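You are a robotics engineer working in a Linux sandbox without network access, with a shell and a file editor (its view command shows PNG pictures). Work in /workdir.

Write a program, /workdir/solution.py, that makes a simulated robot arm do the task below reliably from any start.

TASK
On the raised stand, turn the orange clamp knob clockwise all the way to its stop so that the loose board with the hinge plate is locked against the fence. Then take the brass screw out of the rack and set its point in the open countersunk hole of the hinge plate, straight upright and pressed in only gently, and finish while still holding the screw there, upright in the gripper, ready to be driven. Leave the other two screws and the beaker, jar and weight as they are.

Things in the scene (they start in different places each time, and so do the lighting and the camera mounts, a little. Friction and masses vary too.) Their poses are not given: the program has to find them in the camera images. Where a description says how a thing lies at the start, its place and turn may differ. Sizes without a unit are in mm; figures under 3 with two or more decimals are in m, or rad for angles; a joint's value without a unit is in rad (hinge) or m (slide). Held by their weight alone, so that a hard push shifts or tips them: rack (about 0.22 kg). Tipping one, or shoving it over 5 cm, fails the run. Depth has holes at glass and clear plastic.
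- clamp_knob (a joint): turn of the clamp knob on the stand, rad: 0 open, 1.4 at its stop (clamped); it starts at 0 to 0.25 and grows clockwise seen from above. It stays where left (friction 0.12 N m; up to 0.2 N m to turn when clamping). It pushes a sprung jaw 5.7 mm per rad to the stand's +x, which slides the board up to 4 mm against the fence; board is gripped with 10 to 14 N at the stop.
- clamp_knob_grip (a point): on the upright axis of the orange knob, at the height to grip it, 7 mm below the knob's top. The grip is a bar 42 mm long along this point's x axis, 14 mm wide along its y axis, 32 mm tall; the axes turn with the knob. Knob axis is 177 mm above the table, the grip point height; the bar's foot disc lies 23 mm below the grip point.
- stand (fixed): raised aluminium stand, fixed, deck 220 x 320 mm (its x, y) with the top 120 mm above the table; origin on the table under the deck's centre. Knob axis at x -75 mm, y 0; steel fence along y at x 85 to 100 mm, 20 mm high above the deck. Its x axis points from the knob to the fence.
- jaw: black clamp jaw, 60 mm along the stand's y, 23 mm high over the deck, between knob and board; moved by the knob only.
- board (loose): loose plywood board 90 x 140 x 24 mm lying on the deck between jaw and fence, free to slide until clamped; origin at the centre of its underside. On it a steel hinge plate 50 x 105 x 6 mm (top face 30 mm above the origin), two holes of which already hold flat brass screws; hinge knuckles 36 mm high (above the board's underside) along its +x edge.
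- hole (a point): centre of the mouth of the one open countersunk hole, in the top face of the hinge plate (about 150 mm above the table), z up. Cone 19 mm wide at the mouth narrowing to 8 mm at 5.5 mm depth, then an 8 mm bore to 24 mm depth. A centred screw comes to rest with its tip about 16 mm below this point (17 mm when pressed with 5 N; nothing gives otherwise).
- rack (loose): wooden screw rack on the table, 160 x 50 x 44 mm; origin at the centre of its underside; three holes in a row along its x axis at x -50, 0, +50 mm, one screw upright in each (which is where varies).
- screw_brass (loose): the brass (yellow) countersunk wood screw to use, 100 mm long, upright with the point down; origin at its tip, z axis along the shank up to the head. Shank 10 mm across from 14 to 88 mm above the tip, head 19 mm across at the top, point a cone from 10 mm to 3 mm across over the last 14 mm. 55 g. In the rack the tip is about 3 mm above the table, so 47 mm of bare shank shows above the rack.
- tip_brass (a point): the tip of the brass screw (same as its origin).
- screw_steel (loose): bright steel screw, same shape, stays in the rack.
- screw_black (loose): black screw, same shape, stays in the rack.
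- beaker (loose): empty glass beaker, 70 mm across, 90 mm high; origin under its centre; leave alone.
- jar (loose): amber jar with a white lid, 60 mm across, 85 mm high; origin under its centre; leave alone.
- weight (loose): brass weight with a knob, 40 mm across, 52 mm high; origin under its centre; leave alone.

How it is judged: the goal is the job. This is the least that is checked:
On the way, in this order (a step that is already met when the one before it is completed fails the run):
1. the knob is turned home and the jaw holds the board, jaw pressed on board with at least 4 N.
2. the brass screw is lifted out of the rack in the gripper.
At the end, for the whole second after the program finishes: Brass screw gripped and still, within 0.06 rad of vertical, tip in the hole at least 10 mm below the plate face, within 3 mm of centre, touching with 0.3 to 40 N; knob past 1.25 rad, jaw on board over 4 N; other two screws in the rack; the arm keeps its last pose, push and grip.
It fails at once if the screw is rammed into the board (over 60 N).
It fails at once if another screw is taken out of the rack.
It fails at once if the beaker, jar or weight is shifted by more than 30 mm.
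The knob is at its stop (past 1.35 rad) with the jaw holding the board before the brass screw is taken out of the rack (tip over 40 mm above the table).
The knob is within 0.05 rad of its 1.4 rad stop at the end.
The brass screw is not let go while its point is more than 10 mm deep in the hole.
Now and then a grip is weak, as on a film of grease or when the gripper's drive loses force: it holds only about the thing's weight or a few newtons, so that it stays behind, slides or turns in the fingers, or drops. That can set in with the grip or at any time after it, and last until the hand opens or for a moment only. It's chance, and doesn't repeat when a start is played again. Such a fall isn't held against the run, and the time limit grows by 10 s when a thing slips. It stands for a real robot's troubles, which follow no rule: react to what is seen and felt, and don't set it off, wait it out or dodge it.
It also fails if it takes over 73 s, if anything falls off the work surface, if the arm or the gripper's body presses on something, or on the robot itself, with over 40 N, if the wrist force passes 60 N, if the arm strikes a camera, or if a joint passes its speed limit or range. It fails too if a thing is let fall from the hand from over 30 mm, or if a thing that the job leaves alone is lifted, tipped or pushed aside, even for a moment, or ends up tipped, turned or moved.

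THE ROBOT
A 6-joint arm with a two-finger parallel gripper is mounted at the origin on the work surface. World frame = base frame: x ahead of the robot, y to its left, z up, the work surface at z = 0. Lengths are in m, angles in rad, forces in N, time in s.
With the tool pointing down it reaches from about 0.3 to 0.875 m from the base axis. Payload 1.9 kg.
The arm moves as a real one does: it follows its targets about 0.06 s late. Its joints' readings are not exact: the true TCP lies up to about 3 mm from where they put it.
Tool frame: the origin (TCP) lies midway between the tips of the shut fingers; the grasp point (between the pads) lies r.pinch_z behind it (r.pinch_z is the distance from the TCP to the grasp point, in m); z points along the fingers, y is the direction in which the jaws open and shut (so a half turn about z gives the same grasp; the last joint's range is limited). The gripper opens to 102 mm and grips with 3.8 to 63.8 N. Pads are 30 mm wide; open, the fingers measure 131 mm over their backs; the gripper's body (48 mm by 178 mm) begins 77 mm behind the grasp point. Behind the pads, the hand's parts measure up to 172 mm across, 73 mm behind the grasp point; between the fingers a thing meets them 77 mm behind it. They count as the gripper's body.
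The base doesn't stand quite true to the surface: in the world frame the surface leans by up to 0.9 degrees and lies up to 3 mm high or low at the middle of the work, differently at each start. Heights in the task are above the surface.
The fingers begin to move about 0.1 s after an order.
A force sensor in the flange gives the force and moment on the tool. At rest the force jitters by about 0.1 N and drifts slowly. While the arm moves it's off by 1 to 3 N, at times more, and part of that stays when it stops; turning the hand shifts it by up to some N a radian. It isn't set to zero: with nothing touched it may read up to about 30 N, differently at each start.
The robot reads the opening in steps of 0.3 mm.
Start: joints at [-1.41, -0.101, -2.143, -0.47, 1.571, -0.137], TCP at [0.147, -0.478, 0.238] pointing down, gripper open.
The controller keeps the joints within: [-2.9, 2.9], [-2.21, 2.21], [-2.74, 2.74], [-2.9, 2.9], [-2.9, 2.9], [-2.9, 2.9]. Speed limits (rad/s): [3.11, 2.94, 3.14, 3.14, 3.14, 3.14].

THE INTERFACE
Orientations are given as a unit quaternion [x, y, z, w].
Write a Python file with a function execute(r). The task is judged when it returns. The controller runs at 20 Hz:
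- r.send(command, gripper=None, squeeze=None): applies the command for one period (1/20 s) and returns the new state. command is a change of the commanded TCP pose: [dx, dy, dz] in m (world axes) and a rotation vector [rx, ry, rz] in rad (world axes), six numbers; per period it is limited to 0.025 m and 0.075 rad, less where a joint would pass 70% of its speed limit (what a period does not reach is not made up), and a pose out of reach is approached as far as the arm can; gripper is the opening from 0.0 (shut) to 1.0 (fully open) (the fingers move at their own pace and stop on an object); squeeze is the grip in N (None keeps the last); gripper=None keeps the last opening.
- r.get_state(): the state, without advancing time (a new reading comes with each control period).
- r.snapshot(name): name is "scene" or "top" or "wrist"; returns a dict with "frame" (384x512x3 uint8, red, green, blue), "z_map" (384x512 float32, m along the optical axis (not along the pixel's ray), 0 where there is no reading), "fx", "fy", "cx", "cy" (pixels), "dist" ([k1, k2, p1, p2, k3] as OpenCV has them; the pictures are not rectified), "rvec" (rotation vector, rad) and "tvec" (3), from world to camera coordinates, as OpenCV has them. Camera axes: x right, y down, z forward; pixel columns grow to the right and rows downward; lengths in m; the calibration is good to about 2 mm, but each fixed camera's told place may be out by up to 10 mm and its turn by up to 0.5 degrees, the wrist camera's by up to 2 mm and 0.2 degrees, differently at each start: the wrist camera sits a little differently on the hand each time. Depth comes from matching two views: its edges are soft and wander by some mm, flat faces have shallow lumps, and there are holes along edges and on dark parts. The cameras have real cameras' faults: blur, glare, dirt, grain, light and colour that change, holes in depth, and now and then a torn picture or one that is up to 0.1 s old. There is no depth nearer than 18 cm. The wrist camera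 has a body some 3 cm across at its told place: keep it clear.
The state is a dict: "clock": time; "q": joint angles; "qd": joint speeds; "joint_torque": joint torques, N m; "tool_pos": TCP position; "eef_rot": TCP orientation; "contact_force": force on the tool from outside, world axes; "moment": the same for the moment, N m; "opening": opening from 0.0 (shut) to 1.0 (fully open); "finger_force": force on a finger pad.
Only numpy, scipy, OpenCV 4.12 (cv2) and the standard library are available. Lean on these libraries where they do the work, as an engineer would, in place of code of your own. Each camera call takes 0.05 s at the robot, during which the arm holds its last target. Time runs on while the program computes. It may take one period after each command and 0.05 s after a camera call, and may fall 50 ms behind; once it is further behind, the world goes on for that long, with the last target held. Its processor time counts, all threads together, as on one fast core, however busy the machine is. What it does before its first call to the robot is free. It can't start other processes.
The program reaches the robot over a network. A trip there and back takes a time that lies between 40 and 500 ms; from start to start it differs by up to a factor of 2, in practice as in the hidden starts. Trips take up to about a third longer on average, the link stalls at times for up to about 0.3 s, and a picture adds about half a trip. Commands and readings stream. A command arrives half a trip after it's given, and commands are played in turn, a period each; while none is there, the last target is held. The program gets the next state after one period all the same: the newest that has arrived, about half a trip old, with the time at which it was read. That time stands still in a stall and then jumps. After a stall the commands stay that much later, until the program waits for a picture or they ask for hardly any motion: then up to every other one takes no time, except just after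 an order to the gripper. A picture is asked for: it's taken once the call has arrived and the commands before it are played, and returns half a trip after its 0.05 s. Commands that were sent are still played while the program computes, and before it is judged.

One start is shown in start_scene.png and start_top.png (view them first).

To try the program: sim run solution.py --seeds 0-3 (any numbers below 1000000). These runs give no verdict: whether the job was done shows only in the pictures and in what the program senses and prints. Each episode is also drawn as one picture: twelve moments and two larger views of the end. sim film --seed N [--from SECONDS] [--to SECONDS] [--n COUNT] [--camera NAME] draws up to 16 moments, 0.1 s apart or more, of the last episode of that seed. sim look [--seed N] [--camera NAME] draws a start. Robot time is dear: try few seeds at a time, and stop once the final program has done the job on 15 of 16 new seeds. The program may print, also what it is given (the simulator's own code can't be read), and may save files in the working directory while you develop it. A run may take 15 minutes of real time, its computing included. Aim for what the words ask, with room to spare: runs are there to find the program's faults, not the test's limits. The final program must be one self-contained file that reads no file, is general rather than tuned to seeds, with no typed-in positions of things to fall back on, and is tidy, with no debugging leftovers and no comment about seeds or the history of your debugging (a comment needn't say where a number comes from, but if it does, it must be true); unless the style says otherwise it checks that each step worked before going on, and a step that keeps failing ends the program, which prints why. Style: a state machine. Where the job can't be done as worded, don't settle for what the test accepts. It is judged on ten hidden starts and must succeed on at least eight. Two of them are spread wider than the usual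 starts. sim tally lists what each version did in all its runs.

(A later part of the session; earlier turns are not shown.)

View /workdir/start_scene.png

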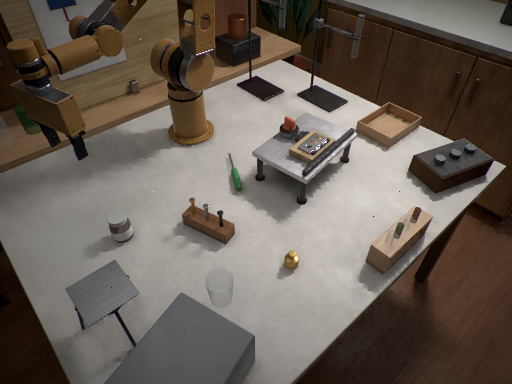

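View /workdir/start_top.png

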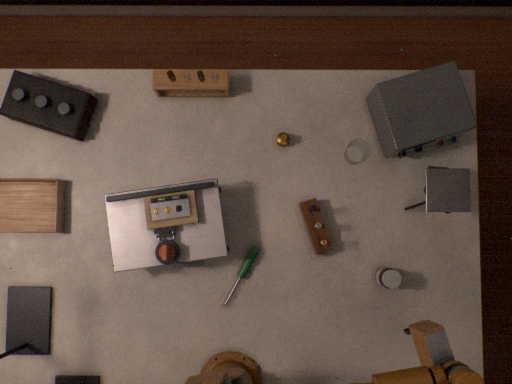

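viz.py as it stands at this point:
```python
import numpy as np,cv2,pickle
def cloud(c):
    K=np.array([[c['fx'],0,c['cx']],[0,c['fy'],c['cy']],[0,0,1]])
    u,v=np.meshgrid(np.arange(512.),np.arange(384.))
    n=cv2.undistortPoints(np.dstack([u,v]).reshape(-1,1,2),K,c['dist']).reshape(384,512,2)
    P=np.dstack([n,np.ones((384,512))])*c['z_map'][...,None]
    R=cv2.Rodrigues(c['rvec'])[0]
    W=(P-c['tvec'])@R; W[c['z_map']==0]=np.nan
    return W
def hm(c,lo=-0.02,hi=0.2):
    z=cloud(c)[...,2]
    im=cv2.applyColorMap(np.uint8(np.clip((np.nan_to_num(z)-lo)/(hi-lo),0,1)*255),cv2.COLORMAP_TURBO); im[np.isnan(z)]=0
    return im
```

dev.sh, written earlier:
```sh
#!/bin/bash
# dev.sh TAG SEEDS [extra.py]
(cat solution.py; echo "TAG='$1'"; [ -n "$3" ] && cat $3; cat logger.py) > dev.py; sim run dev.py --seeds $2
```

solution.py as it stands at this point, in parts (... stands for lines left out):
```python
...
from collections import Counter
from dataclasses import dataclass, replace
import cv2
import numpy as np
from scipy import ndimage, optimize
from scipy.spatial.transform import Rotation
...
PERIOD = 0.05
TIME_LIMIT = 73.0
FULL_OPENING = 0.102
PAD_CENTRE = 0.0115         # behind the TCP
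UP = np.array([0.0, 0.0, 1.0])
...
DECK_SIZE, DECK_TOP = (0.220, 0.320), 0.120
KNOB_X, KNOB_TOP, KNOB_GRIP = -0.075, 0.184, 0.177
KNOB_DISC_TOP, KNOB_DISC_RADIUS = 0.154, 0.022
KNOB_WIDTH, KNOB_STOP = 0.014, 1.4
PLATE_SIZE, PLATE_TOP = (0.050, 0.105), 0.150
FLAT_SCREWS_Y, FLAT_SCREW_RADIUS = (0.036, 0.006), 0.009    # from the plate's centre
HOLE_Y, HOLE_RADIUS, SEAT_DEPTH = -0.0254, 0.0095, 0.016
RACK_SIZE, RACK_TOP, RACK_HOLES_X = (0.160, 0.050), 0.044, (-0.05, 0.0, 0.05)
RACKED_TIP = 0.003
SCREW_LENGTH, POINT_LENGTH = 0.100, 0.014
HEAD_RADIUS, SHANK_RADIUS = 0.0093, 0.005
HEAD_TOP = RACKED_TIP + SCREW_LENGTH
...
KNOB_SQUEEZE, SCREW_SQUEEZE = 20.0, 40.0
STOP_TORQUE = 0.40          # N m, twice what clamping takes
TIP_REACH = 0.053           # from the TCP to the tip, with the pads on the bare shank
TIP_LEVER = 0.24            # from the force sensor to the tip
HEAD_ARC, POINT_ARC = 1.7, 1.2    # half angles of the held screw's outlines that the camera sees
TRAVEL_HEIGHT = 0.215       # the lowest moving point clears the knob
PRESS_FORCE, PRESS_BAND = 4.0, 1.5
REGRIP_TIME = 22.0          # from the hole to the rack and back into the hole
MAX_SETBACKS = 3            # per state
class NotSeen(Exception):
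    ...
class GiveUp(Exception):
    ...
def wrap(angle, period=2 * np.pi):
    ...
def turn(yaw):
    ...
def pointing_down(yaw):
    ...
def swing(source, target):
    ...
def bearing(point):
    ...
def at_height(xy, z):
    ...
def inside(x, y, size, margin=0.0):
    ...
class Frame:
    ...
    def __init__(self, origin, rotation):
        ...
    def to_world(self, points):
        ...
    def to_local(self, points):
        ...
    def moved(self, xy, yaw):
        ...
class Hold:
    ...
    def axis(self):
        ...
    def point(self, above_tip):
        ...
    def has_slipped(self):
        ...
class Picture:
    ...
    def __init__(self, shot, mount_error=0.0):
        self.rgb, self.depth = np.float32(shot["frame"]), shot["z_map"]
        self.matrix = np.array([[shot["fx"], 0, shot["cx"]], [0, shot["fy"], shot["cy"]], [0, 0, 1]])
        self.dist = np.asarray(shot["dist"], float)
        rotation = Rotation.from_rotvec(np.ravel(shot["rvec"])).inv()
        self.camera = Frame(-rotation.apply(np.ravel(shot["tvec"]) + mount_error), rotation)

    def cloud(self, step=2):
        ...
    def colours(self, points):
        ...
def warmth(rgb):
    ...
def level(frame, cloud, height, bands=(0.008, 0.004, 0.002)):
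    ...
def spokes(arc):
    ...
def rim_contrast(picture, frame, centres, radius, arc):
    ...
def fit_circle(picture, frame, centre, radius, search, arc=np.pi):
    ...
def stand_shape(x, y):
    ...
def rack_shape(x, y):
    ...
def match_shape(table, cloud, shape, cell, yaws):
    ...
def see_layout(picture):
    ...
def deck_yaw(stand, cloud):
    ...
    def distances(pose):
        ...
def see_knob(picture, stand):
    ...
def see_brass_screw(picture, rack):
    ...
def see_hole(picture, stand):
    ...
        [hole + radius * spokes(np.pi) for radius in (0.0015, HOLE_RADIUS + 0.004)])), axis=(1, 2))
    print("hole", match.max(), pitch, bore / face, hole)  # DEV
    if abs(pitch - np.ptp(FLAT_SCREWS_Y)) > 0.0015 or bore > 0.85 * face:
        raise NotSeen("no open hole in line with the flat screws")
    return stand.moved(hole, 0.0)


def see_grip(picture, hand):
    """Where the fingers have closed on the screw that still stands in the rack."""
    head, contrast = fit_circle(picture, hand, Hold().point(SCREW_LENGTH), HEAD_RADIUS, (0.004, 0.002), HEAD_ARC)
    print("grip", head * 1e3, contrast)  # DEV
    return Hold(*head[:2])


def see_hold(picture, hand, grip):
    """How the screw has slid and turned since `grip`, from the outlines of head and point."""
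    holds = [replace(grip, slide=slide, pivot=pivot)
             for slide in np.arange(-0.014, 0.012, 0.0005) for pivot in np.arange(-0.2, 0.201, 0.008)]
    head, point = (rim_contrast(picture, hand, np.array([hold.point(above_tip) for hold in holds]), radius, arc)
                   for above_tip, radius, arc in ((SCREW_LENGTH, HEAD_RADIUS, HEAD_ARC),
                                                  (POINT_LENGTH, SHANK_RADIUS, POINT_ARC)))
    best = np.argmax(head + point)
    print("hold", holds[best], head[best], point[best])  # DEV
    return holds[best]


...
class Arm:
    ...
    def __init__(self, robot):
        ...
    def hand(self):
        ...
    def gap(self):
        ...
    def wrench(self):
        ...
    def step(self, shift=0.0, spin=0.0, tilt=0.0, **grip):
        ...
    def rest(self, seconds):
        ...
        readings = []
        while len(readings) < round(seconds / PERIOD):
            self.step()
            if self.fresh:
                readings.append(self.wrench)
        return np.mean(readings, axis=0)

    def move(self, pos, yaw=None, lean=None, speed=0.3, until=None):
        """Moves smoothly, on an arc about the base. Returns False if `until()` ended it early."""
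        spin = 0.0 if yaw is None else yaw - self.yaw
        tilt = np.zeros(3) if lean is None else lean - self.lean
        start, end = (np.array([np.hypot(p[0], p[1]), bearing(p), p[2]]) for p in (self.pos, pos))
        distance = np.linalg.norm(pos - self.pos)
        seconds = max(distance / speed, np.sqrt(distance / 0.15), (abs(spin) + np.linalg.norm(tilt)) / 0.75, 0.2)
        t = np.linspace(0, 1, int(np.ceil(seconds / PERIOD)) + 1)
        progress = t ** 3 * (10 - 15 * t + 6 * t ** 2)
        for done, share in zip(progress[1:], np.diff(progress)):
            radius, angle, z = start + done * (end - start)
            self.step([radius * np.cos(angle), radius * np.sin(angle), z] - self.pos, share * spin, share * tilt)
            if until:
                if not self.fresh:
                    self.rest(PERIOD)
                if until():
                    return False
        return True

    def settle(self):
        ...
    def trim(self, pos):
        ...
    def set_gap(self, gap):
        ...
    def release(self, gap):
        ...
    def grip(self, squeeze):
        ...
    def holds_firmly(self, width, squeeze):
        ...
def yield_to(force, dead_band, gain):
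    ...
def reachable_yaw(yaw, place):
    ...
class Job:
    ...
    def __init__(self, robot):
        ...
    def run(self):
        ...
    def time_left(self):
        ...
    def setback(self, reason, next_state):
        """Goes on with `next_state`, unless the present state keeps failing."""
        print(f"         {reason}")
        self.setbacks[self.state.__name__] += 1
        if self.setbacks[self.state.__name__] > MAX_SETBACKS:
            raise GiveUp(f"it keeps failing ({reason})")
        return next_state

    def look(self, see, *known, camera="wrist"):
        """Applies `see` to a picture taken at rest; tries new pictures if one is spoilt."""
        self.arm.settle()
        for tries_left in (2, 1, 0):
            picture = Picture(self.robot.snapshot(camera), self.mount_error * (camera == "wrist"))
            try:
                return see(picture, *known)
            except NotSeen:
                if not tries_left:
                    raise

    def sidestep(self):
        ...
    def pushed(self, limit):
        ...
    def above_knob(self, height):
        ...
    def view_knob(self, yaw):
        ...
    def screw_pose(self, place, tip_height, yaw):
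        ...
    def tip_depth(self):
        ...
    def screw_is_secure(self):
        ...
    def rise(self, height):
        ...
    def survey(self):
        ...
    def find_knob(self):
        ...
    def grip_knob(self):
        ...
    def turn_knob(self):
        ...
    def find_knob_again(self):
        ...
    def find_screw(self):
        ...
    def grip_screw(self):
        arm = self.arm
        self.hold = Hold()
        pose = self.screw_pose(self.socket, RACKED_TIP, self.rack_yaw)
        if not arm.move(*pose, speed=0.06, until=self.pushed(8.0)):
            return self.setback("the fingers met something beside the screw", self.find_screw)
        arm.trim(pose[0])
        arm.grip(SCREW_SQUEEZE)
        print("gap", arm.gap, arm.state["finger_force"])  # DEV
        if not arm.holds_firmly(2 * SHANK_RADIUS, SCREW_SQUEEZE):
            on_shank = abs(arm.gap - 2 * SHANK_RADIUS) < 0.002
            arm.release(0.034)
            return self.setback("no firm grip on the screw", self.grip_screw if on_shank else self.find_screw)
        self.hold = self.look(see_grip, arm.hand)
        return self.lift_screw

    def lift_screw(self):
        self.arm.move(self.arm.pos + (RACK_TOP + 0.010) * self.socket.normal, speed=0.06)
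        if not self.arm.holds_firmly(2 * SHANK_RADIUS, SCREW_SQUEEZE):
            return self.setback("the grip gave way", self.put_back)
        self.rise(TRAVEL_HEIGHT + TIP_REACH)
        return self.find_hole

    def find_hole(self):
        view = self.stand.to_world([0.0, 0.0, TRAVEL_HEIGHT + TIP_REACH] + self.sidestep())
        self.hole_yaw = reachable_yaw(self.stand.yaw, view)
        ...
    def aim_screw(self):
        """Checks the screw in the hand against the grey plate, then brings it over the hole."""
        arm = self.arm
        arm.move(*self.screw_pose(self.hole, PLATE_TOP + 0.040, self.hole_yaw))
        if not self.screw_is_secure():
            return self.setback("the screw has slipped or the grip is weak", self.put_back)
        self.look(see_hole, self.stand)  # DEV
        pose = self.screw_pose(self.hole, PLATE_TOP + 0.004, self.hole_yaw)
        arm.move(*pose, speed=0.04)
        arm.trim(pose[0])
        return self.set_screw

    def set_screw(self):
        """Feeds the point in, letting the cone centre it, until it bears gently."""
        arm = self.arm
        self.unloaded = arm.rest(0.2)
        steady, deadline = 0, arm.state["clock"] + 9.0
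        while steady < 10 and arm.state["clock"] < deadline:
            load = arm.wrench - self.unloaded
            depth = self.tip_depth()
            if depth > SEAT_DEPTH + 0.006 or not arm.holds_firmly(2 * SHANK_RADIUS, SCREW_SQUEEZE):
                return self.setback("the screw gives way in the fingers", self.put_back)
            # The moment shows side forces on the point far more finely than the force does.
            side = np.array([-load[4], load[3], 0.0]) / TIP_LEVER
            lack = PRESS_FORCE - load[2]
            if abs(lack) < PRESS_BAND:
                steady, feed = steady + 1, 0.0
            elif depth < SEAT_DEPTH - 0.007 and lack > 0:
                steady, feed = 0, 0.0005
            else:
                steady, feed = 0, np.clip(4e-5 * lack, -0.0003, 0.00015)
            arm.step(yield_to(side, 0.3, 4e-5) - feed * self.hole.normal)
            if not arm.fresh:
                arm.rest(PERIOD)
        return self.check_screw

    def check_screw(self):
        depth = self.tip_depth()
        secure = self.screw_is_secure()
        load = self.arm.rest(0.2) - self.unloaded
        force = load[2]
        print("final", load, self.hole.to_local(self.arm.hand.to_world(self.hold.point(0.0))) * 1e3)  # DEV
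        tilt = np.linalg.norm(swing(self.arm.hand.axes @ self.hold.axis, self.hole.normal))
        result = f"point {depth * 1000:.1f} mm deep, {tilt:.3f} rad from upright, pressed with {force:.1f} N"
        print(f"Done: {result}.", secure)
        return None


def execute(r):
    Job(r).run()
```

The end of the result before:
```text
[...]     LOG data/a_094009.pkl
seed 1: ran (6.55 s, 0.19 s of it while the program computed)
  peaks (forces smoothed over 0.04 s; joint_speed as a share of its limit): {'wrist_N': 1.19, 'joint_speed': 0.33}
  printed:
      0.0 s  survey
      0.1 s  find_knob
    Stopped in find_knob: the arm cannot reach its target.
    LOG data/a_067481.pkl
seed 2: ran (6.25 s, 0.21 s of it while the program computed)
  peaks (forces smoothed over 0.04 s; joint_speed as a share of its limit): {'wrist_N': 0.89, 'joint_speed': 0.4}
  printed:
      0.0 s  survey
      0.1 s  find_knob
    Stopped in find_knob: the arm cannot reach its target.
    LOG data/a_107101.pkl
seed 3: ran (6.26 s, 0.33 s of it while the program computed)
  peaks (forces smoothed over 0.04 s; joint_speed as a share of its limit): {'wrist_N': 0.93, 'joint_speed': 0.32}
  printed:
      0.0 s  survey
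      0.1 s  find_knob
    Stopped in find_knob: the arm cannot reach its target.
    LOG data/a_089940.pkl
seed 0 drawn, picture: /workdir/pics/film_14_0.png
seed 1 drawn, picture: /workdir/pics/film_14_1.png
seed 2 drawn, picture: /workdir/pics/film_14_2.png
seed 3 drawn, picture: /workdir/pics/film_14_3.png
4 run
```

```bash
cd /workdir; python3 -c "
import pickle,numpy as np
np.set_printoptions(precision=4,suppress=True,linewidth=200)
log,p=pickle.load(open('data/a_094009.pkl','rb'));c=log[0]['tool_pos'].copy()
for i,s in enumerate(log):
    c=c+s['cmd'][:3]
    if i%4==0: print(s['clock'],s['cmd'],c,s['tool_pos']-c,abs(s['qd']).max().round(3))"
```

```text
0.0333 [0. 0. 0. 0. 0. 0.] [ 0.1466 -0.4775  0.2377] [0. 0. 0.] 0.001
0.55 [ 0.0005  0.0002 -0.     -0.      0.     -0.    ] [ 0.1472 -0.4773  0.2377] [-0.0006 -0.0002 -0.    ] 0.002
0.75 [ 0.0054  0.0019 -0.     -0.      0.     -0.0003] [ 0.1603 -0.4728  0.2376] [-0.01   -0.0035  0.0001] 0.145
0.95 [ 0.0127  0.0056 -0.0001 -0.      0.     -0.0007] [ 0.2    -0.4567  0.2374] [-0.0236 -0.0106  0.0008] 0.447
1.15 [ 0.0186  0.0117 -0.0001 -0.      0.     -0.0012] [ 0.2665 -0.4199  0.2369] [-0.0358 -0.0221  0.001 ] 0.79
1.35 [ 0.0203  0.0194 -0.0002 -0.      0.     -0.0015] [ 0.3468 -0.3541  0.2362] [-0.0403 -0.0373  0.0011] 1.027
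1.5417 [ 0.0166  0.026  -0.0002 -0.      0.     -0.0016] [ 0.4201 -0.2593  0.2355] [-0.0453 -0.0631  0.0012] 1.038
1.75 [ 0.0093  0.0282 -0.0002 -0.      0.     -0.0016] [ 0.4688 -0.1481  0.2347] [-0.0407 -0.0851  0.0013] 1.042
1.95 [ 0.0024  0.0249 -0.0002 -0.      0.     -0.0014] [ 0.4881 -0.042   0.234 ] [-0.0314 -0.0957  0.0019] 1.054
2.15 [-0.0014  0.0177 -0.0001 -0.      0.     -0.001 ] [0.4869 0.0404 0.2335] [-0.0234 -0.0827  0.0021] 0.884
2.35 [-0.0018  0.0093 -0.0001 -0.      0.     -0.0005] [0.4793 0.0899 0.2332] [-0.0223 -0.0654  0.0021] 0.542
2.55 [-0.0006  0.0025 -0.     -0.      0.     -0.0001] [0.475  0.109  0.2331] [-0.0247 -0.0516  0.0019] 0.207
2.75 [0. 0. 0. 0. 0. 0.] [0.4746 0.1109 0.2331] [-0.0263 -0.0474  0.0013] 0.012
2.95 [0. 0. 0. 0. 0. 0.] [0.4746 0.1109 0.2331] [-0.0263 -0.0479  0.0011] 0.003
3.15 [0. 0. 0. 0. 0. 0.] [0.4746 0.1109 0.2331] [-0.0264 -0.048   0.001 ] 0.001
3.35 [0. 0. 0. 0. 0. 0.] [0.4746 0.1109 0.2331] [-0.0265 -0.048   0.001 ] 0.002
3.55 [0. 0. 0. 0. 0. 0.] [0.4746 0.1109 0.2331] [-0.0265 -0.048   0.0011] 0.001
3.7417 [0. 0. 0. 0. 0. 0.] [0.4746 0.1109 0.2331] [-0.0265 -0.048   0.0011] 0.002
3.95 [0. 0. 0. 0. 0. 0.] [0.4746 0.1109 0.2331] [-0.0265 -0.0479  0.0011] 0.002
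4.15 [0. 0. 0. 0. 0. 0.] [0.4746 0.1109 0.2331] [-0.0265 -0.0479  0.0011] 0.001
4.35 [0. 0. 0. 0. 0. 0.] [0.4746 0.1109 0.2331] [-0.0265 -0.0479  0.0011] 0.001
4.5417 [0. 0. 0. 0. 0. 0.] [0.4746 0.1109 0.2331] [-0.0265 -0.0479  0.0011] 0.001
```

```bash
cd /workdir; python3 - <<'E'
s=open('solution.py').read()
def rep(a,b):
    global s
    assert s.count(a)==1,a
    s=s.replace(a,b)
rep("speed=0.3, until","speed=0.25, until")
rep("distance = np.linalg.norm(pos - self.pos)","distance = np.linalg.norm((end - start) * [1.0, max(start[0], end[0]), 1.0])")
a=s.index("    def check_screw"); b=s.index("def execute")
s=s[:a]+'''    def check_screw(self):
        secure = self.screw_is_secure()
        load = self.arm.rest(0.2) - self.unloaded
        depth, force = self.tip_depth(), load[2]
        print("final", load, self.hole.to_local(self.arm.hand.to_world(self.hold.point(0.0))) * 1e3)  # DEV
        tilt = np.linalg.norm(swing(self.arm.hand.axes @ self.hold.axis, self.hole.normal))
        result = f"point {depth * 1000:.1f} mm deep, {tilt:.3f} rad from upright, pressed with {force:.1f} N"
        if not secure:
            return self.grip_anew(f"the screw has moved in the fingers: {result}")
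        if depth < SEAT_DEPTH - 0.004 or abs(force - PRESS_FORCE) > 2 * PRESS_BAND:
            return self.setback(f"the screw is not seated: {result}", self.find_hole)
        print(f"Done: {result}.")
        return None

    def carry_back(self):
        """The screw may not be let go in the hole, so a new grip is taken in the rack."""
        arm = self.arm
        arm.move(arm.pos + (self.tip_depth() + 0.040) * self.hole.normal, speed=0.06)
        self.screw_is_secure()
        self.rise(TRAVEL_HEIGHT + TIP_REACH)
        arm.move(*self.screw_pose(self.socket, TRAVEL_HEIGHT, self.rack_yaw), speed=0.22)
        arm.move(*self.screw_pose(self.socket, RACK_TOP + 0.015, self.rack_yaw))
        return self.put_back

    def put_back(self):
        arm = self.arm
        arm.settle()
        if arm.gap < SHANK_RADIUS:
            return self.setback("the screw is not in the hand", self.find_screw)
        arm.move(*self.screw_pose(self.socket, RACKED_TIP + 0.002, self.rack_yaw), speed=0.03, until=self.pushed(5.0))
        arm.settle()
        if self.socket.to_local(arm.hand.to_world(self.hold.point(0.0)))[2] > RACK_TOP / 2:
            raise GiveUp("the screw does not go back into the rack")
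        arm.release(0.034)
        return self.grip_screw


'''+s[b:]
rep('''    def look(self''','''    def grip_anew(self, reason):
        if self.time_left() < REGRIP_TIME:
            raise GiveUp(f"{reason}, and there is no time for a new grip")
        return self.setback(reason, self.carry_back)

    def look(self''')
rep('''        if not self.screw_is_secure():
            return self.setback("the screw has slipped or the grip is weak", self.put_back)''','''        if not self.screw_is_secure() and self.time_left() > REGRIP_TIME:
            return self.grip_anew("the screw has slipped or the grip is weak")''')
rep('self.setback("the screw gives way in the fingers", self.put_back)','self.grip_anew("the screw gives way in the fingers")')
rep('''        self.rise(TRAVEL_HEIGHT + TIP_REACH)
        return self.find_hole

    def find_hole(self):
''','''        return self.find_hole

    def find_hole(self):
        self.rise(TRAVEL_HEIGHT + TIP_REACH)
''')
open('solution.py','w').write(s)
E
echo "REGRIP_TIME=100" > noregrip.py; ./dev.sh a 0-3 noregrip.py
```

```text
seed 0: ran (33.47 s, 0.19 s of it while the program computed)
  peaks (forces smoothed over 0.04 s; joint_speed as a share of its limit): {'wrist_N': 10.02, 'joint_speed': 0.54}
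  printed:
      0.0 s  survey
      0.1 s  find_knob
    mount [2.5698 1.2409 0.    ] 0.1967833962699055 0.03269793175224659
      5.8 s  grip_knob
    trim [-0.0586  0.4923 -0.8903]
      -> [-0.3959  0.0939 -0.7713]
      8.8 s  turn_knob
    turn 1.4140176928048467 [ 6.2432 -1.1626 -2.8432 -0.5698 -0.2341  0.6402] 0.013975480580619851 20.086305141448975
    seen 1.3915387687624887
             stop felt at 1.41 rad, knob seen at 1.39 rad
     13.4 s  find_screw
     16.9 s  grip_screw
    trim [-0.3515  0.6641 -1.2247]
      -> [ 0.1113  0.0095 -0.0924]
    gap 0.008893487642212632 39.95111041669588
    grip [ 1.1 -1.6 47. ] 0.54999506
     19.4 s  lift_screw
     20.5 s  find_hole
    hole 0.9119599 0.030100166112498442 0.32182828 [0.0348 0.0052 0.15  ]
     23.3 s  aim_screw
    hold Hold(x=np.float64(0.0011), y=np.float64(-0.0016), slide=np.float64(0.002000000000000014), pivot=np.float64(0.024000000000000188)) 0.45360827 0.7599395
    hole 0.68993497 0.030099999999999995 0.3290109 [0.0346 0.0052 0.15  ]
    trim [-0.1042  0.4797 -0.6124]
      -> [-0.1021  0.0859 -0.6098]
     26.6 s  set_screw
     31.3 s  check_screw
    hold Hold(x=np.float64(0.0011), y=np.float64(-0.0016), slide=np.float64(-0.0019999999999999896), pivot=np.float64(-0.03199999999999986)) 0.50771654 0.6054946
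    final [ 0.1684  0.1875  5.9452  0.001   0.0067 -0.0032] [  3.2644   0.3077 130.7857]
    Done: point 19.2 mm deep, 0.058 rad from upright, pressed with 5.9 N.
    LOG data/a_094009.pkl
seed 1: ran (35.2 s, 0.23 s of it while the program computed)
  peaks (forces smoothed over 0.04 s; joint_speed as a share of its limit): {'wrist_N': 10.29, 'joint_speed': 0.54}
  printed:
      0.0 s  survey
      0.1 s  find_knob
    mount [ 2.2067 -0.2809  0.    ] 0.11156804238633522 0.3936219443907999
      6.7 s  grip_knob
    trim [-0.0489  0.4862 -0.6463]
      -> [-0.0832  0.0648 -0.4759]
      9.8 s  turn_knob
    turn 1.4094995068581042 [ 1.7455 -1.219  -2.2307  0.7548 -0.5725  0.545 ] 0.013975480580619851 20.037441551685333
    seen 1.3996922043031794
             stop felt at 1.41 rad, knob seen at 1.40 rad
     14.4 s  find_screw
     18.5 s  grip_screw
    trim [-0.173   0.5683 -0.8276]
      -> [-0.1336  0.1703 -0.434 ]
    gap 0.008893487642212632 39.96465866621293
    grip [-0.1  1.1 47. ] 0.8311523
     21.0 s  lift_screw
     22.1 s  find_hole
    hole 0.93754894 0.02990016722361264 0.2815556 [ 0.0353 -0.0304  0.15  ]
     25.7 s  aim_screw
    hold Hold(x=np.float64(-9.999999999999999e-05), y=np.float64(0.0011), slide=np.float64(-0.0009999999999999887), pivot=np.float64(0.008000000000000174)) 0.79354733 0.8017763
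    hole 0.820334 0.029900668888839254 0.28479528 [ 0.035  -0.0306  0.15  ]
    trim [-0.0464  0.4072 -0.3162]
      -> [-0.0451  0.1991 -0.3807]
     29.2 s  set_screw
     33.2 s  check_screw
    hold Hold(x=np.float64(-9.999999999999999e-05), y=np.float64(0.0011), slide=np.float64(-0.0009999999999999887), pivot=np.float64(0.008000000000000174)) 0.7992336 0.75197434
    final [-0.5846 -0.0461  4.5302  0.0285 -0.0514 -0.0037] [  0.2269  -0.1967 134.6024]
    Done: point 15.4 mm deep, 0.002 rad from upright, pressed with 4.5 N.
    LOG data/a_067481.pkl
seed 2: ran (38.23 s, 0.21 s of it while the program computed)
  peaks (forces smoothed over 0.04 s; joint_speed as a share of its limit): {'wrist_N': 8.13, 'joint_speed': 0.53}
  printed:
      0.0 s  survey
      0.1 s  find_knob
    mount [2.5719 1.1882 0.    ] -0.0073714183369955055 -0.26531385837748256
      6.2 s  grip_knob
    trim [-0.0407  0.4681 -0.822 ]
      -> [-0.2916  0.0882 -0.8236]
      9.2 s  turn_knob
    turn 1.403324815575992 [ 3.9745 -0.7536 -4.4316 -0.0711 -1.1072  0.3932] 0.013975480580619851 20.014169812202454
    seen 1.3708138555467915
             stop felt at 1.40 rad, knob seen at 1.37 rad
     14.0 s  find_screw
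     18.1 s  grip_screw
    trim [-0.2158  0.6699 -1.2133]
      -> [ 0.1484 -0.0868  0.2816]
    gap 0.008893487642212632 39.96655067455322
    grip [ 1.3 -2.4 47. ] 0.57151806
     20.7 s  lift_screw
     21.8 s  find_hole
    hole 0.938459 0.029900167223612644 0.37727508 [ 0.035  -0.0093  0.15  ]
     25.3 s  aim_screw
    hold Hold(x=np.float64(0.0012999999999999995), y=np.float64(-0.0024000000000000002), slide=np.float64(0.0025000000000000144), pivot=np.float64(0.024000000000000188)) 0.6559593 0.6678085
    hole 0.7834972 0.030000166666203705 0.40450025 [ 0.035  -0.0094  0.15  ]
    trim [-0.103   0.4715 -0.614 ]
      -> [-0.0591  0.1038 -0.5181]
     28.5 s  set_screw
     36.3 s  check_screw
    hold Hold(x=np.float64(0.0012999999999999995), y=np.float64(-0.0024000000000000002), slide=np.float64(-0.0029999999999999905), pivot=np.float64(-0.03999999999999987)) 0.70625144 0.48137695
    final [ 2.3315  2.881   4.7472  0.6775 -0.7002  0.0256] [  4.2494  -1.0304 130.1492]
    Done: point 19.9 mm deep, 0.066 rad from upright, pressed with 4.7 N.
    LOG data/a_107101.pkl
seed 3: ran (31.72 s, 0.19 s of it while the program computed)
  peaks (forces smoothed over 0.04 s; joint_speed as a share of its limit): {'wrist_N': 11.47, 'joint_speed': 0.58}
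  printed:
      0.0 s  survey
      0.1 s  find_knob
    mount [1.0913 0.8726 0.    ] 0.04523172888363791 0.19605211266752742
      6.0 s  grip_knob
    trim [0.1924 0.3561 0.1279]
      8.6 s  turn_knob
    turn 1.4061585595028383 [ 1.3409  0.7323  0.3054  0.0758 -0.0913  0.413 ] 0.013975480580619851 20.00337839126587
    seen 1.3996738023483528
             stop felt at 1.41 rad, knob seen at 1.40 rad
     13.3 s  find_screw
     17.4 s  grip_screw
    trim [-0.0086  0.1729 -0.281 ]
    gap 0.009147587289132992 38.54402684170509
    grip [ 1.1 -1.8 47. ] 0.90066016
     19.4 s  lift_screw
     20.4 s  find_hole
    hole 0.9443228 0.03 0.2526901 [ 0.0374 -0.0321  0.15  ]
     23.5 s  aim_screw
    hold Hold(x=np.float64(0.0011), y=np.float64(-0.0018), slide=np.float64(0.0025000000000000144), pivot=np.float64(0.024000000000000188)) 0.875017 0.81398314
    hole 0.80880725 0.029700168349691216 0.24961777 [ 0.0378 -0.0323  0.15  ]
    trim [-0.0417  0.0861 -0.2199]
     26.4 s  set_screw
     29.7 s  check_screw
    hold Hold(x=np.float64(0.0011), y=np.float64(-0.0018), slide=np.float64(-0.0029999999999999905), pivot=np.float64(-0.03199999999999986)) 0.8557636 0.63324946
    final [ 0.9015 -1.3481  4.997  -0.2723 -0.2033 -0.0167] [  3.9199  -0.3563 131.5976]
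    Done: point 18.4 mm deep, 0.058 rad from upright, pressed with 5.0 N.
    LOG data/a_089940.pkl
seed 0 drawn, picture: /workdir/pics/film_18_0.png
seed 1 drawn, picture: /workdir/pics/film_18_1.png
seed 2 drawn, picture: /workdir/pics/film_18_2.png
seed 3 drawn, picture: /workdir/pics/film_18_3.png
4 run
```

```bash
cd /workdir; python3 -c "
from viz import *
import glob,os
rows=[]
for f in ['094009','067481','107101','089940']:
    log,p=pickle.load(open('data/a_'+f+'.pkl','rb')); print(len(p))
    def z(c):
        im=cv2.resize(c['frame'][195:300,185:290,::-1],None,fx=4.5,fy=4.5,interpolation=cv2.INTER_CUBIC); return np.uint8(255*(im/im.max())**0.6)
    rows.append(np.hstack([z(p[i]) for i in (6,7,8,10)]))
cv2.imwrite('m.png',np.vstack(rows))"
```

View /workdir/m.png

```text
11
11
11
11
```

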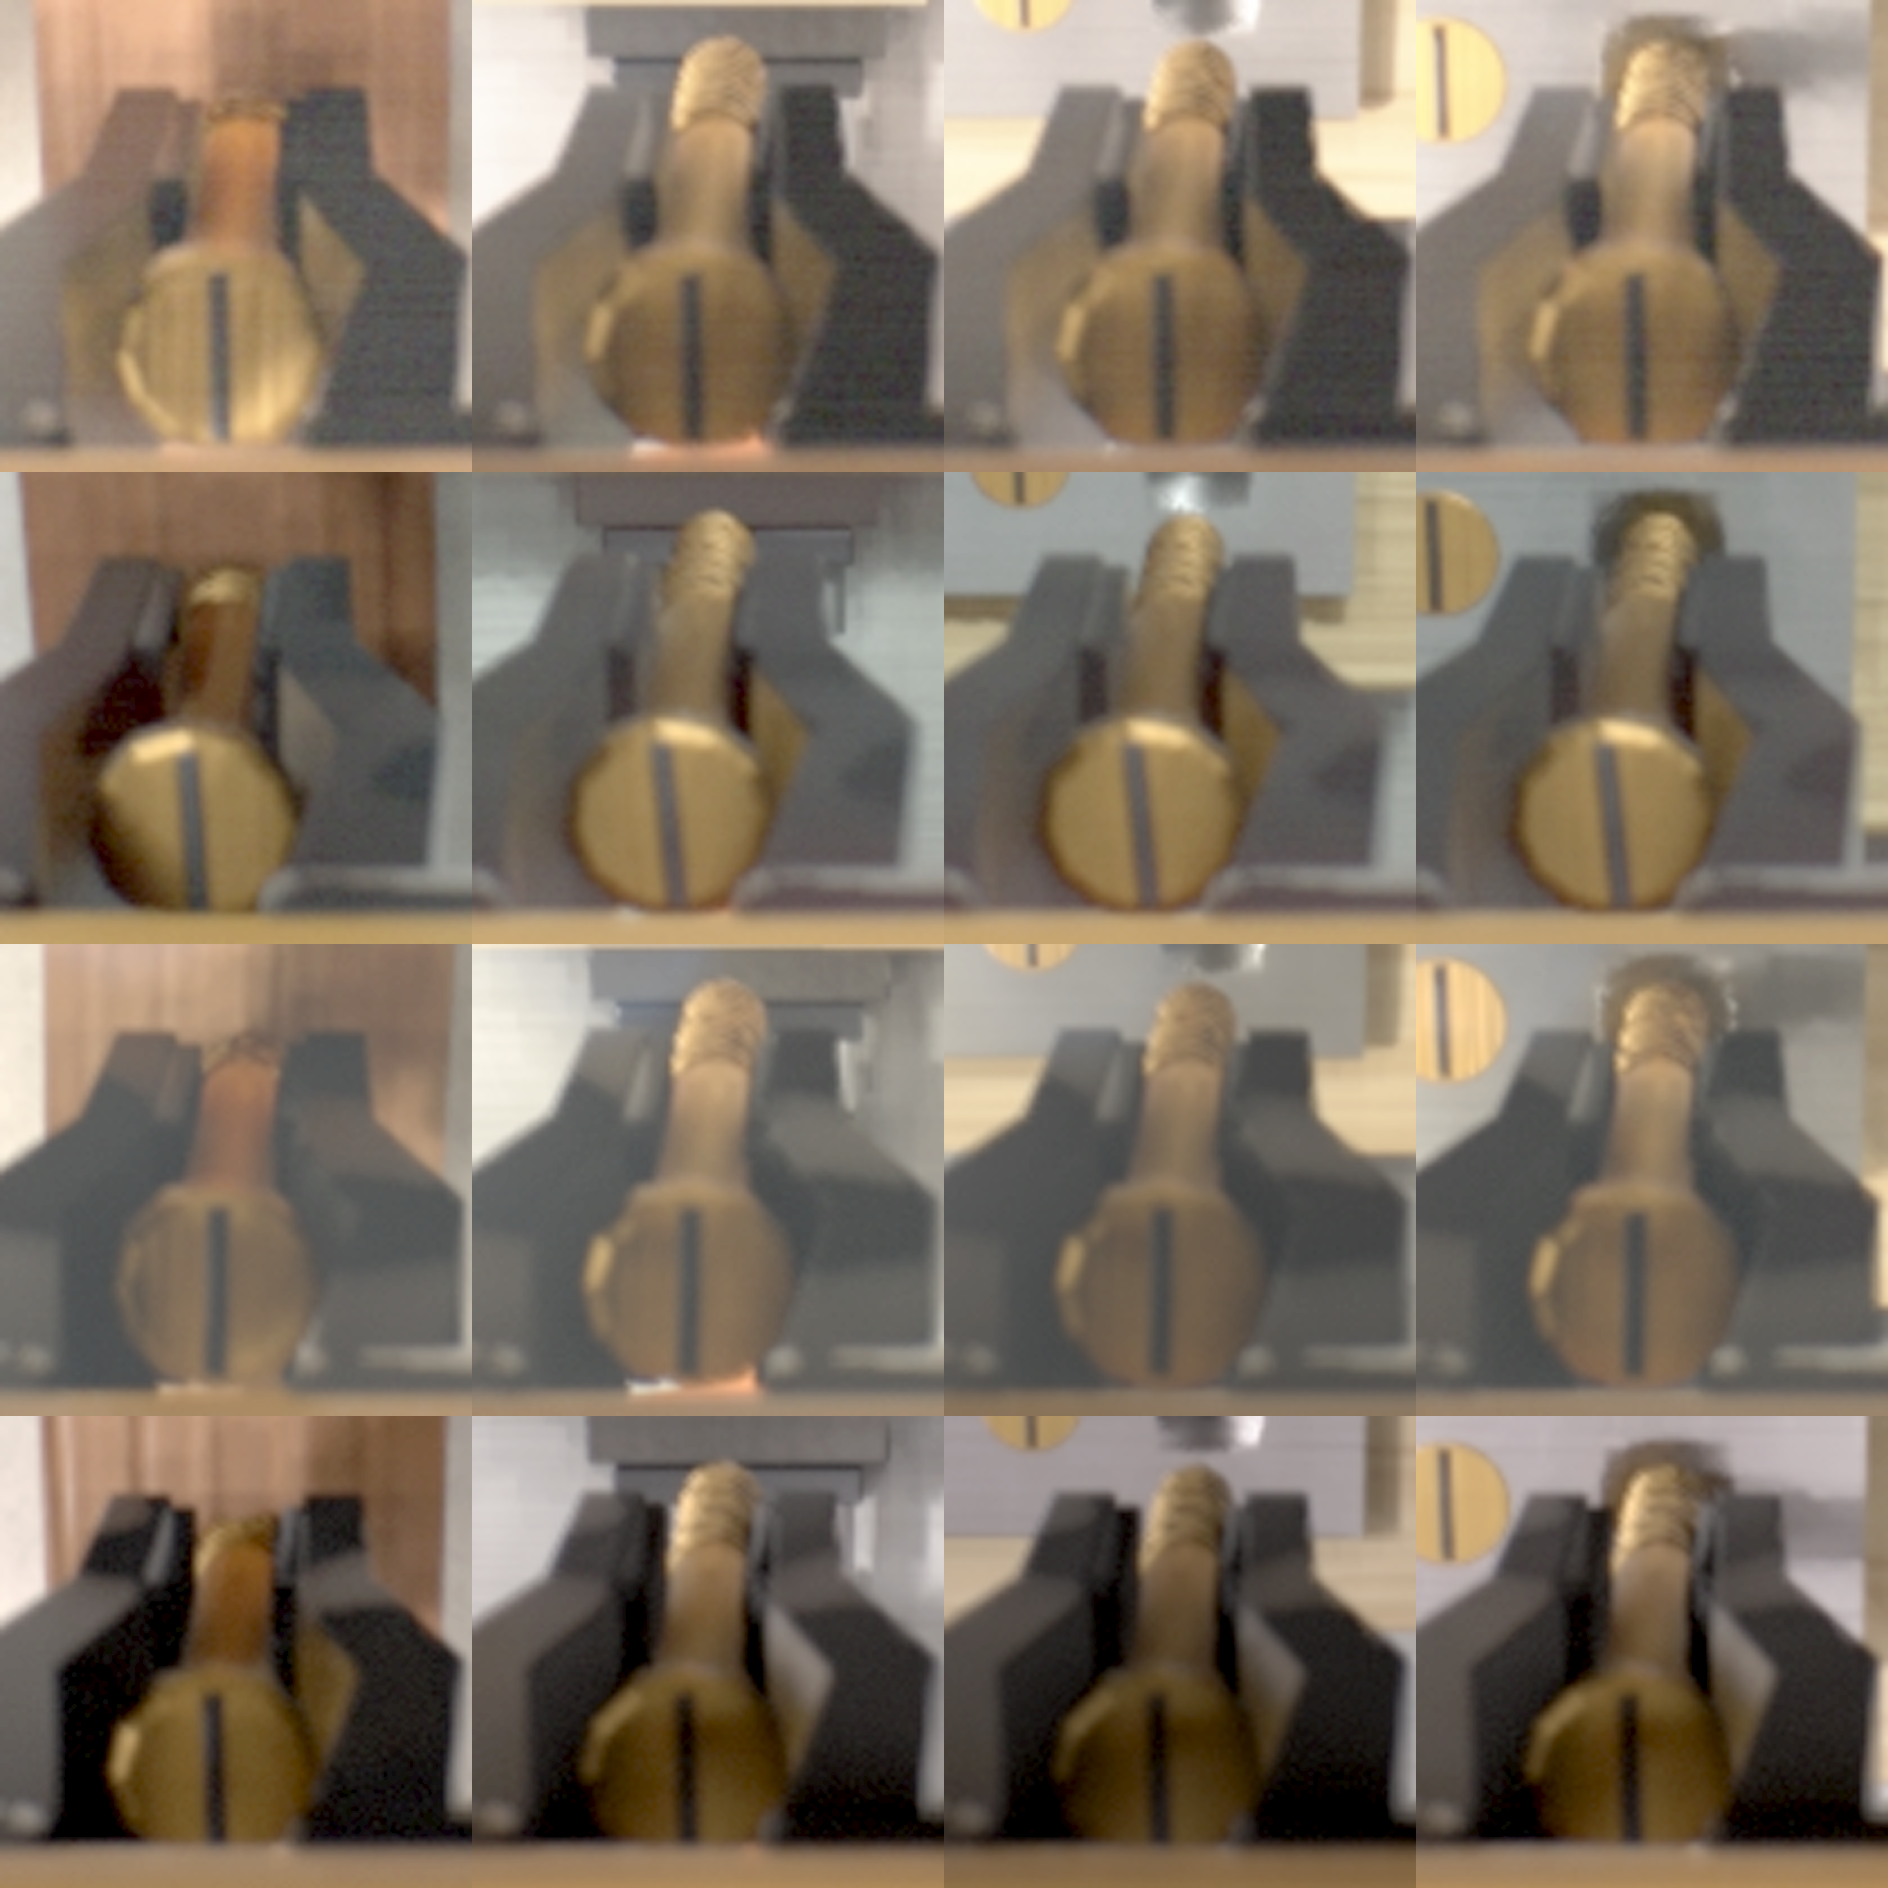

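```bash
cd /workdir; cat > ed.py <<'E'
s=open('solution.py').read()
def rep(a,b):
    global s
    assert s.count(a)==1,(s.count(a),a)
    s=s.replace(a,b); open('solution.py','w').write(s)
def between(a,b,new):
    i=s.index(a); j=s.index(b,i); rep(s[i:j],new)
E
python3 - <<'E'
from ed import *
rep('np.ravel(shot["tvec"]) + mount_error','np.ravel(shot["tvec"]) - mount_error')
between("def see_grip","def see_hold",'''def see_head(picture, hand, hold):
    """Centre of the held screw's head in the hand's frame, at the height that `hold` gives."""
    head, contrast = fit_circle(picture, hand, hold.point(SCREW_LENGTH), HEAD_RADIUS, (0.004, 0.001), HEAD_ARC)
    print("head", head * 1e3, contrast)  # DEV
    return head


''')
rep("self.hold = self.look(see_grip, arm.hand)","self.hold = Hold(*self.look(see_head, arm.hand, self.hold)[:2])")
between("    def check_screw","        result = ",'''    def check_screw(self):
        arm = self.arm
        arm.settle()
        head = self.look(see_head, arm.hand, self.hold)
        load = arm.rest(0.2) - self.unloaded
        depth, force = self.tip_depth(), load[2]
        print("final", load, self.hole.to_local(self.arm.hand.to_world(self.hold.point(0.0))) * 1e3)  # DEV
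        tilt = np.hypot(*self.hole.to_local(arm.hand.to_world(head))[:2]) / SCREW_LENGTH
        secure = (arm.holds_firmly(2 * SHANK_RADIUS, SCREW_SQUEEZE)
                  and np.linalg.norm(head - self.hold.point(SCREW_LENGTH)) < 0.002)
''')
E
./dev.sh b 0-5 noregrip.py
```

```text
seed 0: ran (34.63 s, 0.25 s of it while the program computed)
  peaks (forces smoothed over 0.04 s; joint_speed as a share of its limit): {'wrist_N': 8.33, 'joint_speed': 0.54}
  printed:
      0.0 s  survey
      0.1 s  find_knob
    mount [2.6183 1.2042 0.    ] 0.19124621866684666 0.031183254517496716
      5.9 s  grip_knob
    trim [-0.061   0.4969 -0.8811]
      -> [-0.4212  0.0904 -0.8928]
      8.8 s  turn_knob
    turn 1.407808588886141 [ 2.6042 -1.7705  2.5174 -0.6048  0.5584  0.4758] 0.013975480580619851 20.001780688762665
    seen 1.3849850589087447
             stop felt at 1.41 rad, knob seen at 1.38 rad
     13.3 s  find_screw
     16.8 s  grip_screw
    trim [-0.3327  0.6641 -1.2243]
      -> [ 0.0919  0.004  -0.1075]
    gap 0.008893487642212632 39.969705762850936
    head [-1.5 -0.2 47. ] 0.60762435
     19.4 s  lift_screw
     20.5 s  find_hole
    hole 0.9045389 0.030199999999999998 0.32339054 [0.0401 0.0079 0.15  ]
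     23.3 s  aim_screw
    hold Hold(x=np.float64(-0.0015), y=np.float64(-0.0002), slide=np.float64(-0.005999999999999993), pivot=np.float64(0.01600000000000018)) 0.5474345 0.72136897
    hole 0.6625434 0.030000000000000013 0.34006736 [0.0397 0.0078 0.15  ]
    trim [ 0.059   0.4802 -0.1314]
      -> [ 0.0648  0.0899 -0.4505]
     26.4 s  set_screw
    Stopped in set_screw: the screw gives way in the fingers, and there is no time for a new grip.
    LOG data/b_094009.pkl
seed 1: ran (35.05 s, 0.23 s of it while the program computed)
  peaks (forces smoothed over 0.04 s; joint_speed as a share of its limit): {'wrist_N': 10.29, 'joint_speed': 0.54}
  printed:
      0.0 s  survey
      0.1 s  find_knob
    mount [ 2.2067 -0.2809  0.    ] 0.11156804238633522 0.3936219443907999
      6.7 s  grip_knob
    trim [-0.0489  0.4862 -0.6463]
      -> [-0.0832  0.0648 -0.4759]
      9.8 s  turn_knob
    turn 1.4094995068581042 [ 1.7455 -1.219  -2.2307  0.7548 -0.5725  0.545 ] 0.013975480580619851 20.037441551685333
    seen 1.3996922043108124
             stop felt at 1.41 rad, knob seen at 1.40 rad
     14.4 s  find_screw
     18.5 s  grip_screw
    trim [-0.1577  0.5744 -0.8152]
      -> [-0.2107  0.1776 -0.5726]
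    gap 0.008893487642212632 39.987903951405315
    head [-0.2  0.5 47. ] 0.78330016
     21.0 s  lift_screw
     22.1 s  find_hole
    hole 0.93077093 0.029900668888839257 0.28700382 [ 0.0396 -0.031   0.15  ]
     25.7 s  aim_screw
    hold Hold(x=np.float64(-0.0002), y=np.float64(0.0005), slide=np.float64(0.001000000000000013), pivot=np.float64(0.01600000000000018)) 0.76624614 0.7344531
    hole 0.83193177 0.03010066444449358 0.28431132 [ 0.0393 -0.0312  0.15  ]
    trim [ 0.0349  0.3887 -0.2968]
     28.9 s  set_screw
     33.0 s  check_screw
    head [ 0.184   0.5    47.9953] 0.77065325
    final [-0.6695 -0.0582  5.2546  0.0039 -0.0201 -0.001 ] [ -0.203   -0.0145 134.3975]
    Done: point 15.6 mm deep, 0.006 rad from upright, pressed with 5.3 N.
    LOG data/b_067481.pkl
seed 2: ran (34.65 s, 0.28 s of it while the program computed)
  peaks (forces smoothed over 0.04 s; joint_speed as a share of its limit): {'wrist_N': 10.01, 'joint_speed': 0.53}
  printed:
      0.0 s  survey
      0.1 s  find_knob
    mount [2.4916 1.2397 0.    ] 0.0010397658075500527 -0.26556487461945466
      6.2 s  grip_knob
    trim [-0.0398  0.4643 -0.8203]
      -> [-0.3187  0.0885 -0.9464]
      9.2 s  turn_knob
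    turn 1.4073363963084615 [ 3.5298 -1.466  -4.109  -0.3403 -0.9824  0.6121] 0.013975480580619851 20.06752610206604
    seen 1.3836828206897935
             stop felt at 1.41 rad, knob seen at 1.38 rad
     14.1 s  find_screw
     18.2 s  grip_screw
    trim [ 0.063   0.4328 -0.3603]
      -> [-0.2274  0.2809 -0.7391]
    gap 0.009147587289132992 39.67355502139043
    head [ 0.7  0.9 47. ] 0.52938044
     20.8 s  lift_screw
     21.9 s  find_hole
    hole 0.9381293 0.0300001666662037 0.37993294 [ 0.04  -0.007  0.15 ]
     25.3 s  aim_screw
    hold Hold(x=np.float64(0.0007000000000000005), y=np.float64(0.0009), slide=np.float64(0.001000000000000013), pivot=np.float64(0.01600000000000018)) 0.51572967 0.6363845
    hole 0.7786681 0.029900167223612644 0.41301826 [ 0.0402 -0.007   0.15  ]
    trim [-0.08    0.4738 -0.5588]
      -> [-0.1096  0.1188 -0.5593]
     28.6 s  set_screw
     32.7 s  check_screw
    head [ 1.284  -0.     47.9953] 0.6589011
    final [-0.816  -0.0569  5.1626 -0.0417 -0.0556 -0.013 ] [  0.6109   0.648  135.2464]
    Done: point 14.8 mm deep, 0.004 rad from upright, pressed with 5.2 N.
    LOG data/b_107101.pkl
seed 3: ran (31.92 s, 0.16 s of it while the program computed)
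  peaks (forces smoothed over 0.04 s; joint_speed as a share of its limit): {'wrist_N': 6.6, 'joint_speed': 0.59}
  printed:
      0.0 s  survey
      0.1 s  find_knob
    mount [1.0256 0.8603 0.    ] 0.06046122096494133 0.19604280663704915
      6.0 s  grip_knob
    trim [0.0876 0.3693 0.0025]
      8.6 s  turn_knob
    turn 1.4098469958922912 [-0.2855  0.154  -0.4367  0.0121  0.2569  0.5364] 0.013975480580619851 20.049606263637543
    seen 1.416803169312982
             stop felt at 1.41 rad, knob seen at 1.42 rad
     13.3 s  find_screw
     17.3 s  grip_screw
    trim [-0.0091  0.1854 -0.3005]
    gap 0.009147587289132992 38.27283268648898
    head [ 1.   0.1 47. ] 0.8956022
     19.3 s  lift_screw
     20.4 s  find_hole
    hole 0.9440034 0.030000166666203705 0.25916308 [ 0.0394 -0.0305  0.15  ]
     23.5 s  aim_screw
    hold Hold(x=np.float64(0.001), y=np.float64(9.999999999999999e-05), slide=np.float64(0.0015000000000000135), pivot=np.float64(0.024000000000000188)) 0.8235275 0.8460108
    hole 0.80237687 0.029699999999999997 0.2449017 [ 0.0399 -0.0307  0.15  ]
    trim [-0.0245  0.0754 -0.149 ]
     26.3 s  set_screw
     29.9 s  check_screw
    head [ 1.6879 -0.1    48.4893] 0.89067554
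    final [ 0.6722 -0.507   4.8502 -0.0441 -0.1594 -0.0037] [  0.1125  -0.1429 136.0136]
    Done: point 14.0 mm deep, 0.004 rad from upright, pressed with 4.9 N.
    LOG data/b_089940.pkl
seed 4: ran (33.62 s, 0.28 s of it while the program computed)
  peaks (forces smoothed over 0.04 s; joint_speed as a share of its limit): {'wrist_N': 14.49, 'joint_speed': 0.61}
  printed:
      0.0 s  survey
      0.1 s  find_knob
    mount [0.5998 0.5945 0.    ] 0.03994458209897611 -0.5630571075434534
      6.4 s  grip_knob
    trim [ 0.0046  0.1262 -0.2256]
      9.2 s  turn_knob
    turn 1.403771763481629 [-6.7519 -0.6     6.6043 -0.703   1.0638  0.5034] 0.013975480580619851 20.015822052955627
    seen 1.401645928909543
             stop felt at 1.40 rad, knob seen at 1.40 rad
     13.7 s  find_screw
     18.9 s  grip_screw
    trim [-0.0622  0.2361 -0.2401]
    gap 0.008893487642212632 39.971934875156876
    head [ 1.1 -0.1 47. ] 0.71463835
     20.9 s  lift_screw
     22.0 s  find_hole
    hole 0.94069034 0.030000166666203705 0.23340519 [ 0.0403 -0.0349  0.15  ]
     25.0 s  aim_screw
    hold Hold(x=np.float64(0.0011), y=np.float64(-9.999999999999999e-05), slide=np.float64(0.002000000000000014), pivot=np.float64(0.024000000000000188)) 0.6219157 0.8766071
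    hole 0.831566 0.029799999999999997 0.23272306 [ 0.0407 -0.0356  0.15  ]
    trim [-0.0684  0.1503 -0.0447]
     28.1 s  set_screw
     31.6 s  check_screw
    head [ 1.6999 -0.7    48.9892] 0.6637867
    final [ 0.3741  1.1343  5.0461  0.2302 -0.1239  0.0009] [  0.7035  -0.8293 136.154 ]
    Done: point 13.8 mm deep, 0.015 rad from upright, pressed with 5.0 N.
    LOG data/b_082804.pkl
seed 5: ran (43.62 s, 0.33 s of it while the program computed)
  peaks (forces smoothed over 0.04 s; joint_speed as a share of its limit): {'wrist_N': 26.3, 'joint_speed': 0.46}
  printed:
      0.0 s  survey
      0.1 s  find_knob
    mount [-0.3294  1.543   0.    ] 0.004420430319589164 0.027114184912868915
      6.9 s  grip_knob
    trim [-0.0355  0.4622 -0.6508]
      -> [-0.112   0.0584 -0.6555]
      9.8 s  turn_knob
    turn None [-3.1285 -1.4918  2.5136 -0.6996  1.0246  0.1163] 0.016008277755982736 22.290404399391264
    seen 1.3938121832978758
             the knob is not surely home (1.39 rad)
     15.1 s  find_knob_again
     15.6 s  grip_knob
    trim [-0.023   0.4799 -0.6166]
      -> [-0.0938  0.0657 -0.646 ]
     18.5 s  turn_knob
    turn 1.4059590859652626 [-13.2816  -5.8519   9.1547  -1.2512   2.6833   0.4983] 0.013975480580619851 20.051186978816986
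    seen 1.3913681446849833
             stop felt at 1.41 rad, knob seen at 1.39 rad
     20.5 s  find_screw
     24.9 s  grip_screw
    trim [ 0.0488  0.7247 -0.5564]
      -> [-0.2813  0.0435 -0.6335]
    gap 0.008893487642212632 39.96742992094369
    head [ 0.6  0.2 47. ] 0.9006716
     27.3 s  lift_screw
     28.3 s  find_hole
    hole 0.93949574 0.029699999999999997 0.2513532 [ 0.0403 -0.0337  0.15  ]
     32.1 s  aim_screw
    hold Hold(x=np.float64(0.0006000000000000005), y=np.float64(0.00019999999999999998), slide=np.float64(0.0005000000000000126), pivot=np.float64(0.008000000000000174)) 0.7559675 0.776916
    hole 0.79210454 0.029800167784762552 0.24771135 [ 0.0407 -0.034   0.15  ]
    trim [-0.0828  0.4543 -0.37  ]
      -> [-0.0878  0.0938 -0.4802]
     35.5 s  set_screw
     41.6 s  check_screw
    head [ 0.888  -0.     47.4988] 0.78285986
    final [ 0.3725 -1.2729  3.4455 -0.2682 -0.099   0.0005] [  0.174   -0.3045 134.8344]
    Done: point 15.2 mm deep, 0.004 rad from upright, pressed with 3.4 N.
    LOG data/b_087529.pkl
seed 0 drawn, picture: /workdir/pics/film_24_0.png
seed 1 drawn, picture: /workdir/pics/film_24_1.png
seed 2 drawn, picture: /workdir/pics/film_24_2.png
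seed 3 drawn, picture: /workdir/pics/film_24_3.png
seed 4 drawn, picture: /workdir/pics/film_24_4.png
seed 5 drawn, picture: /workdir/pics/film_24_5.png
6 run
```

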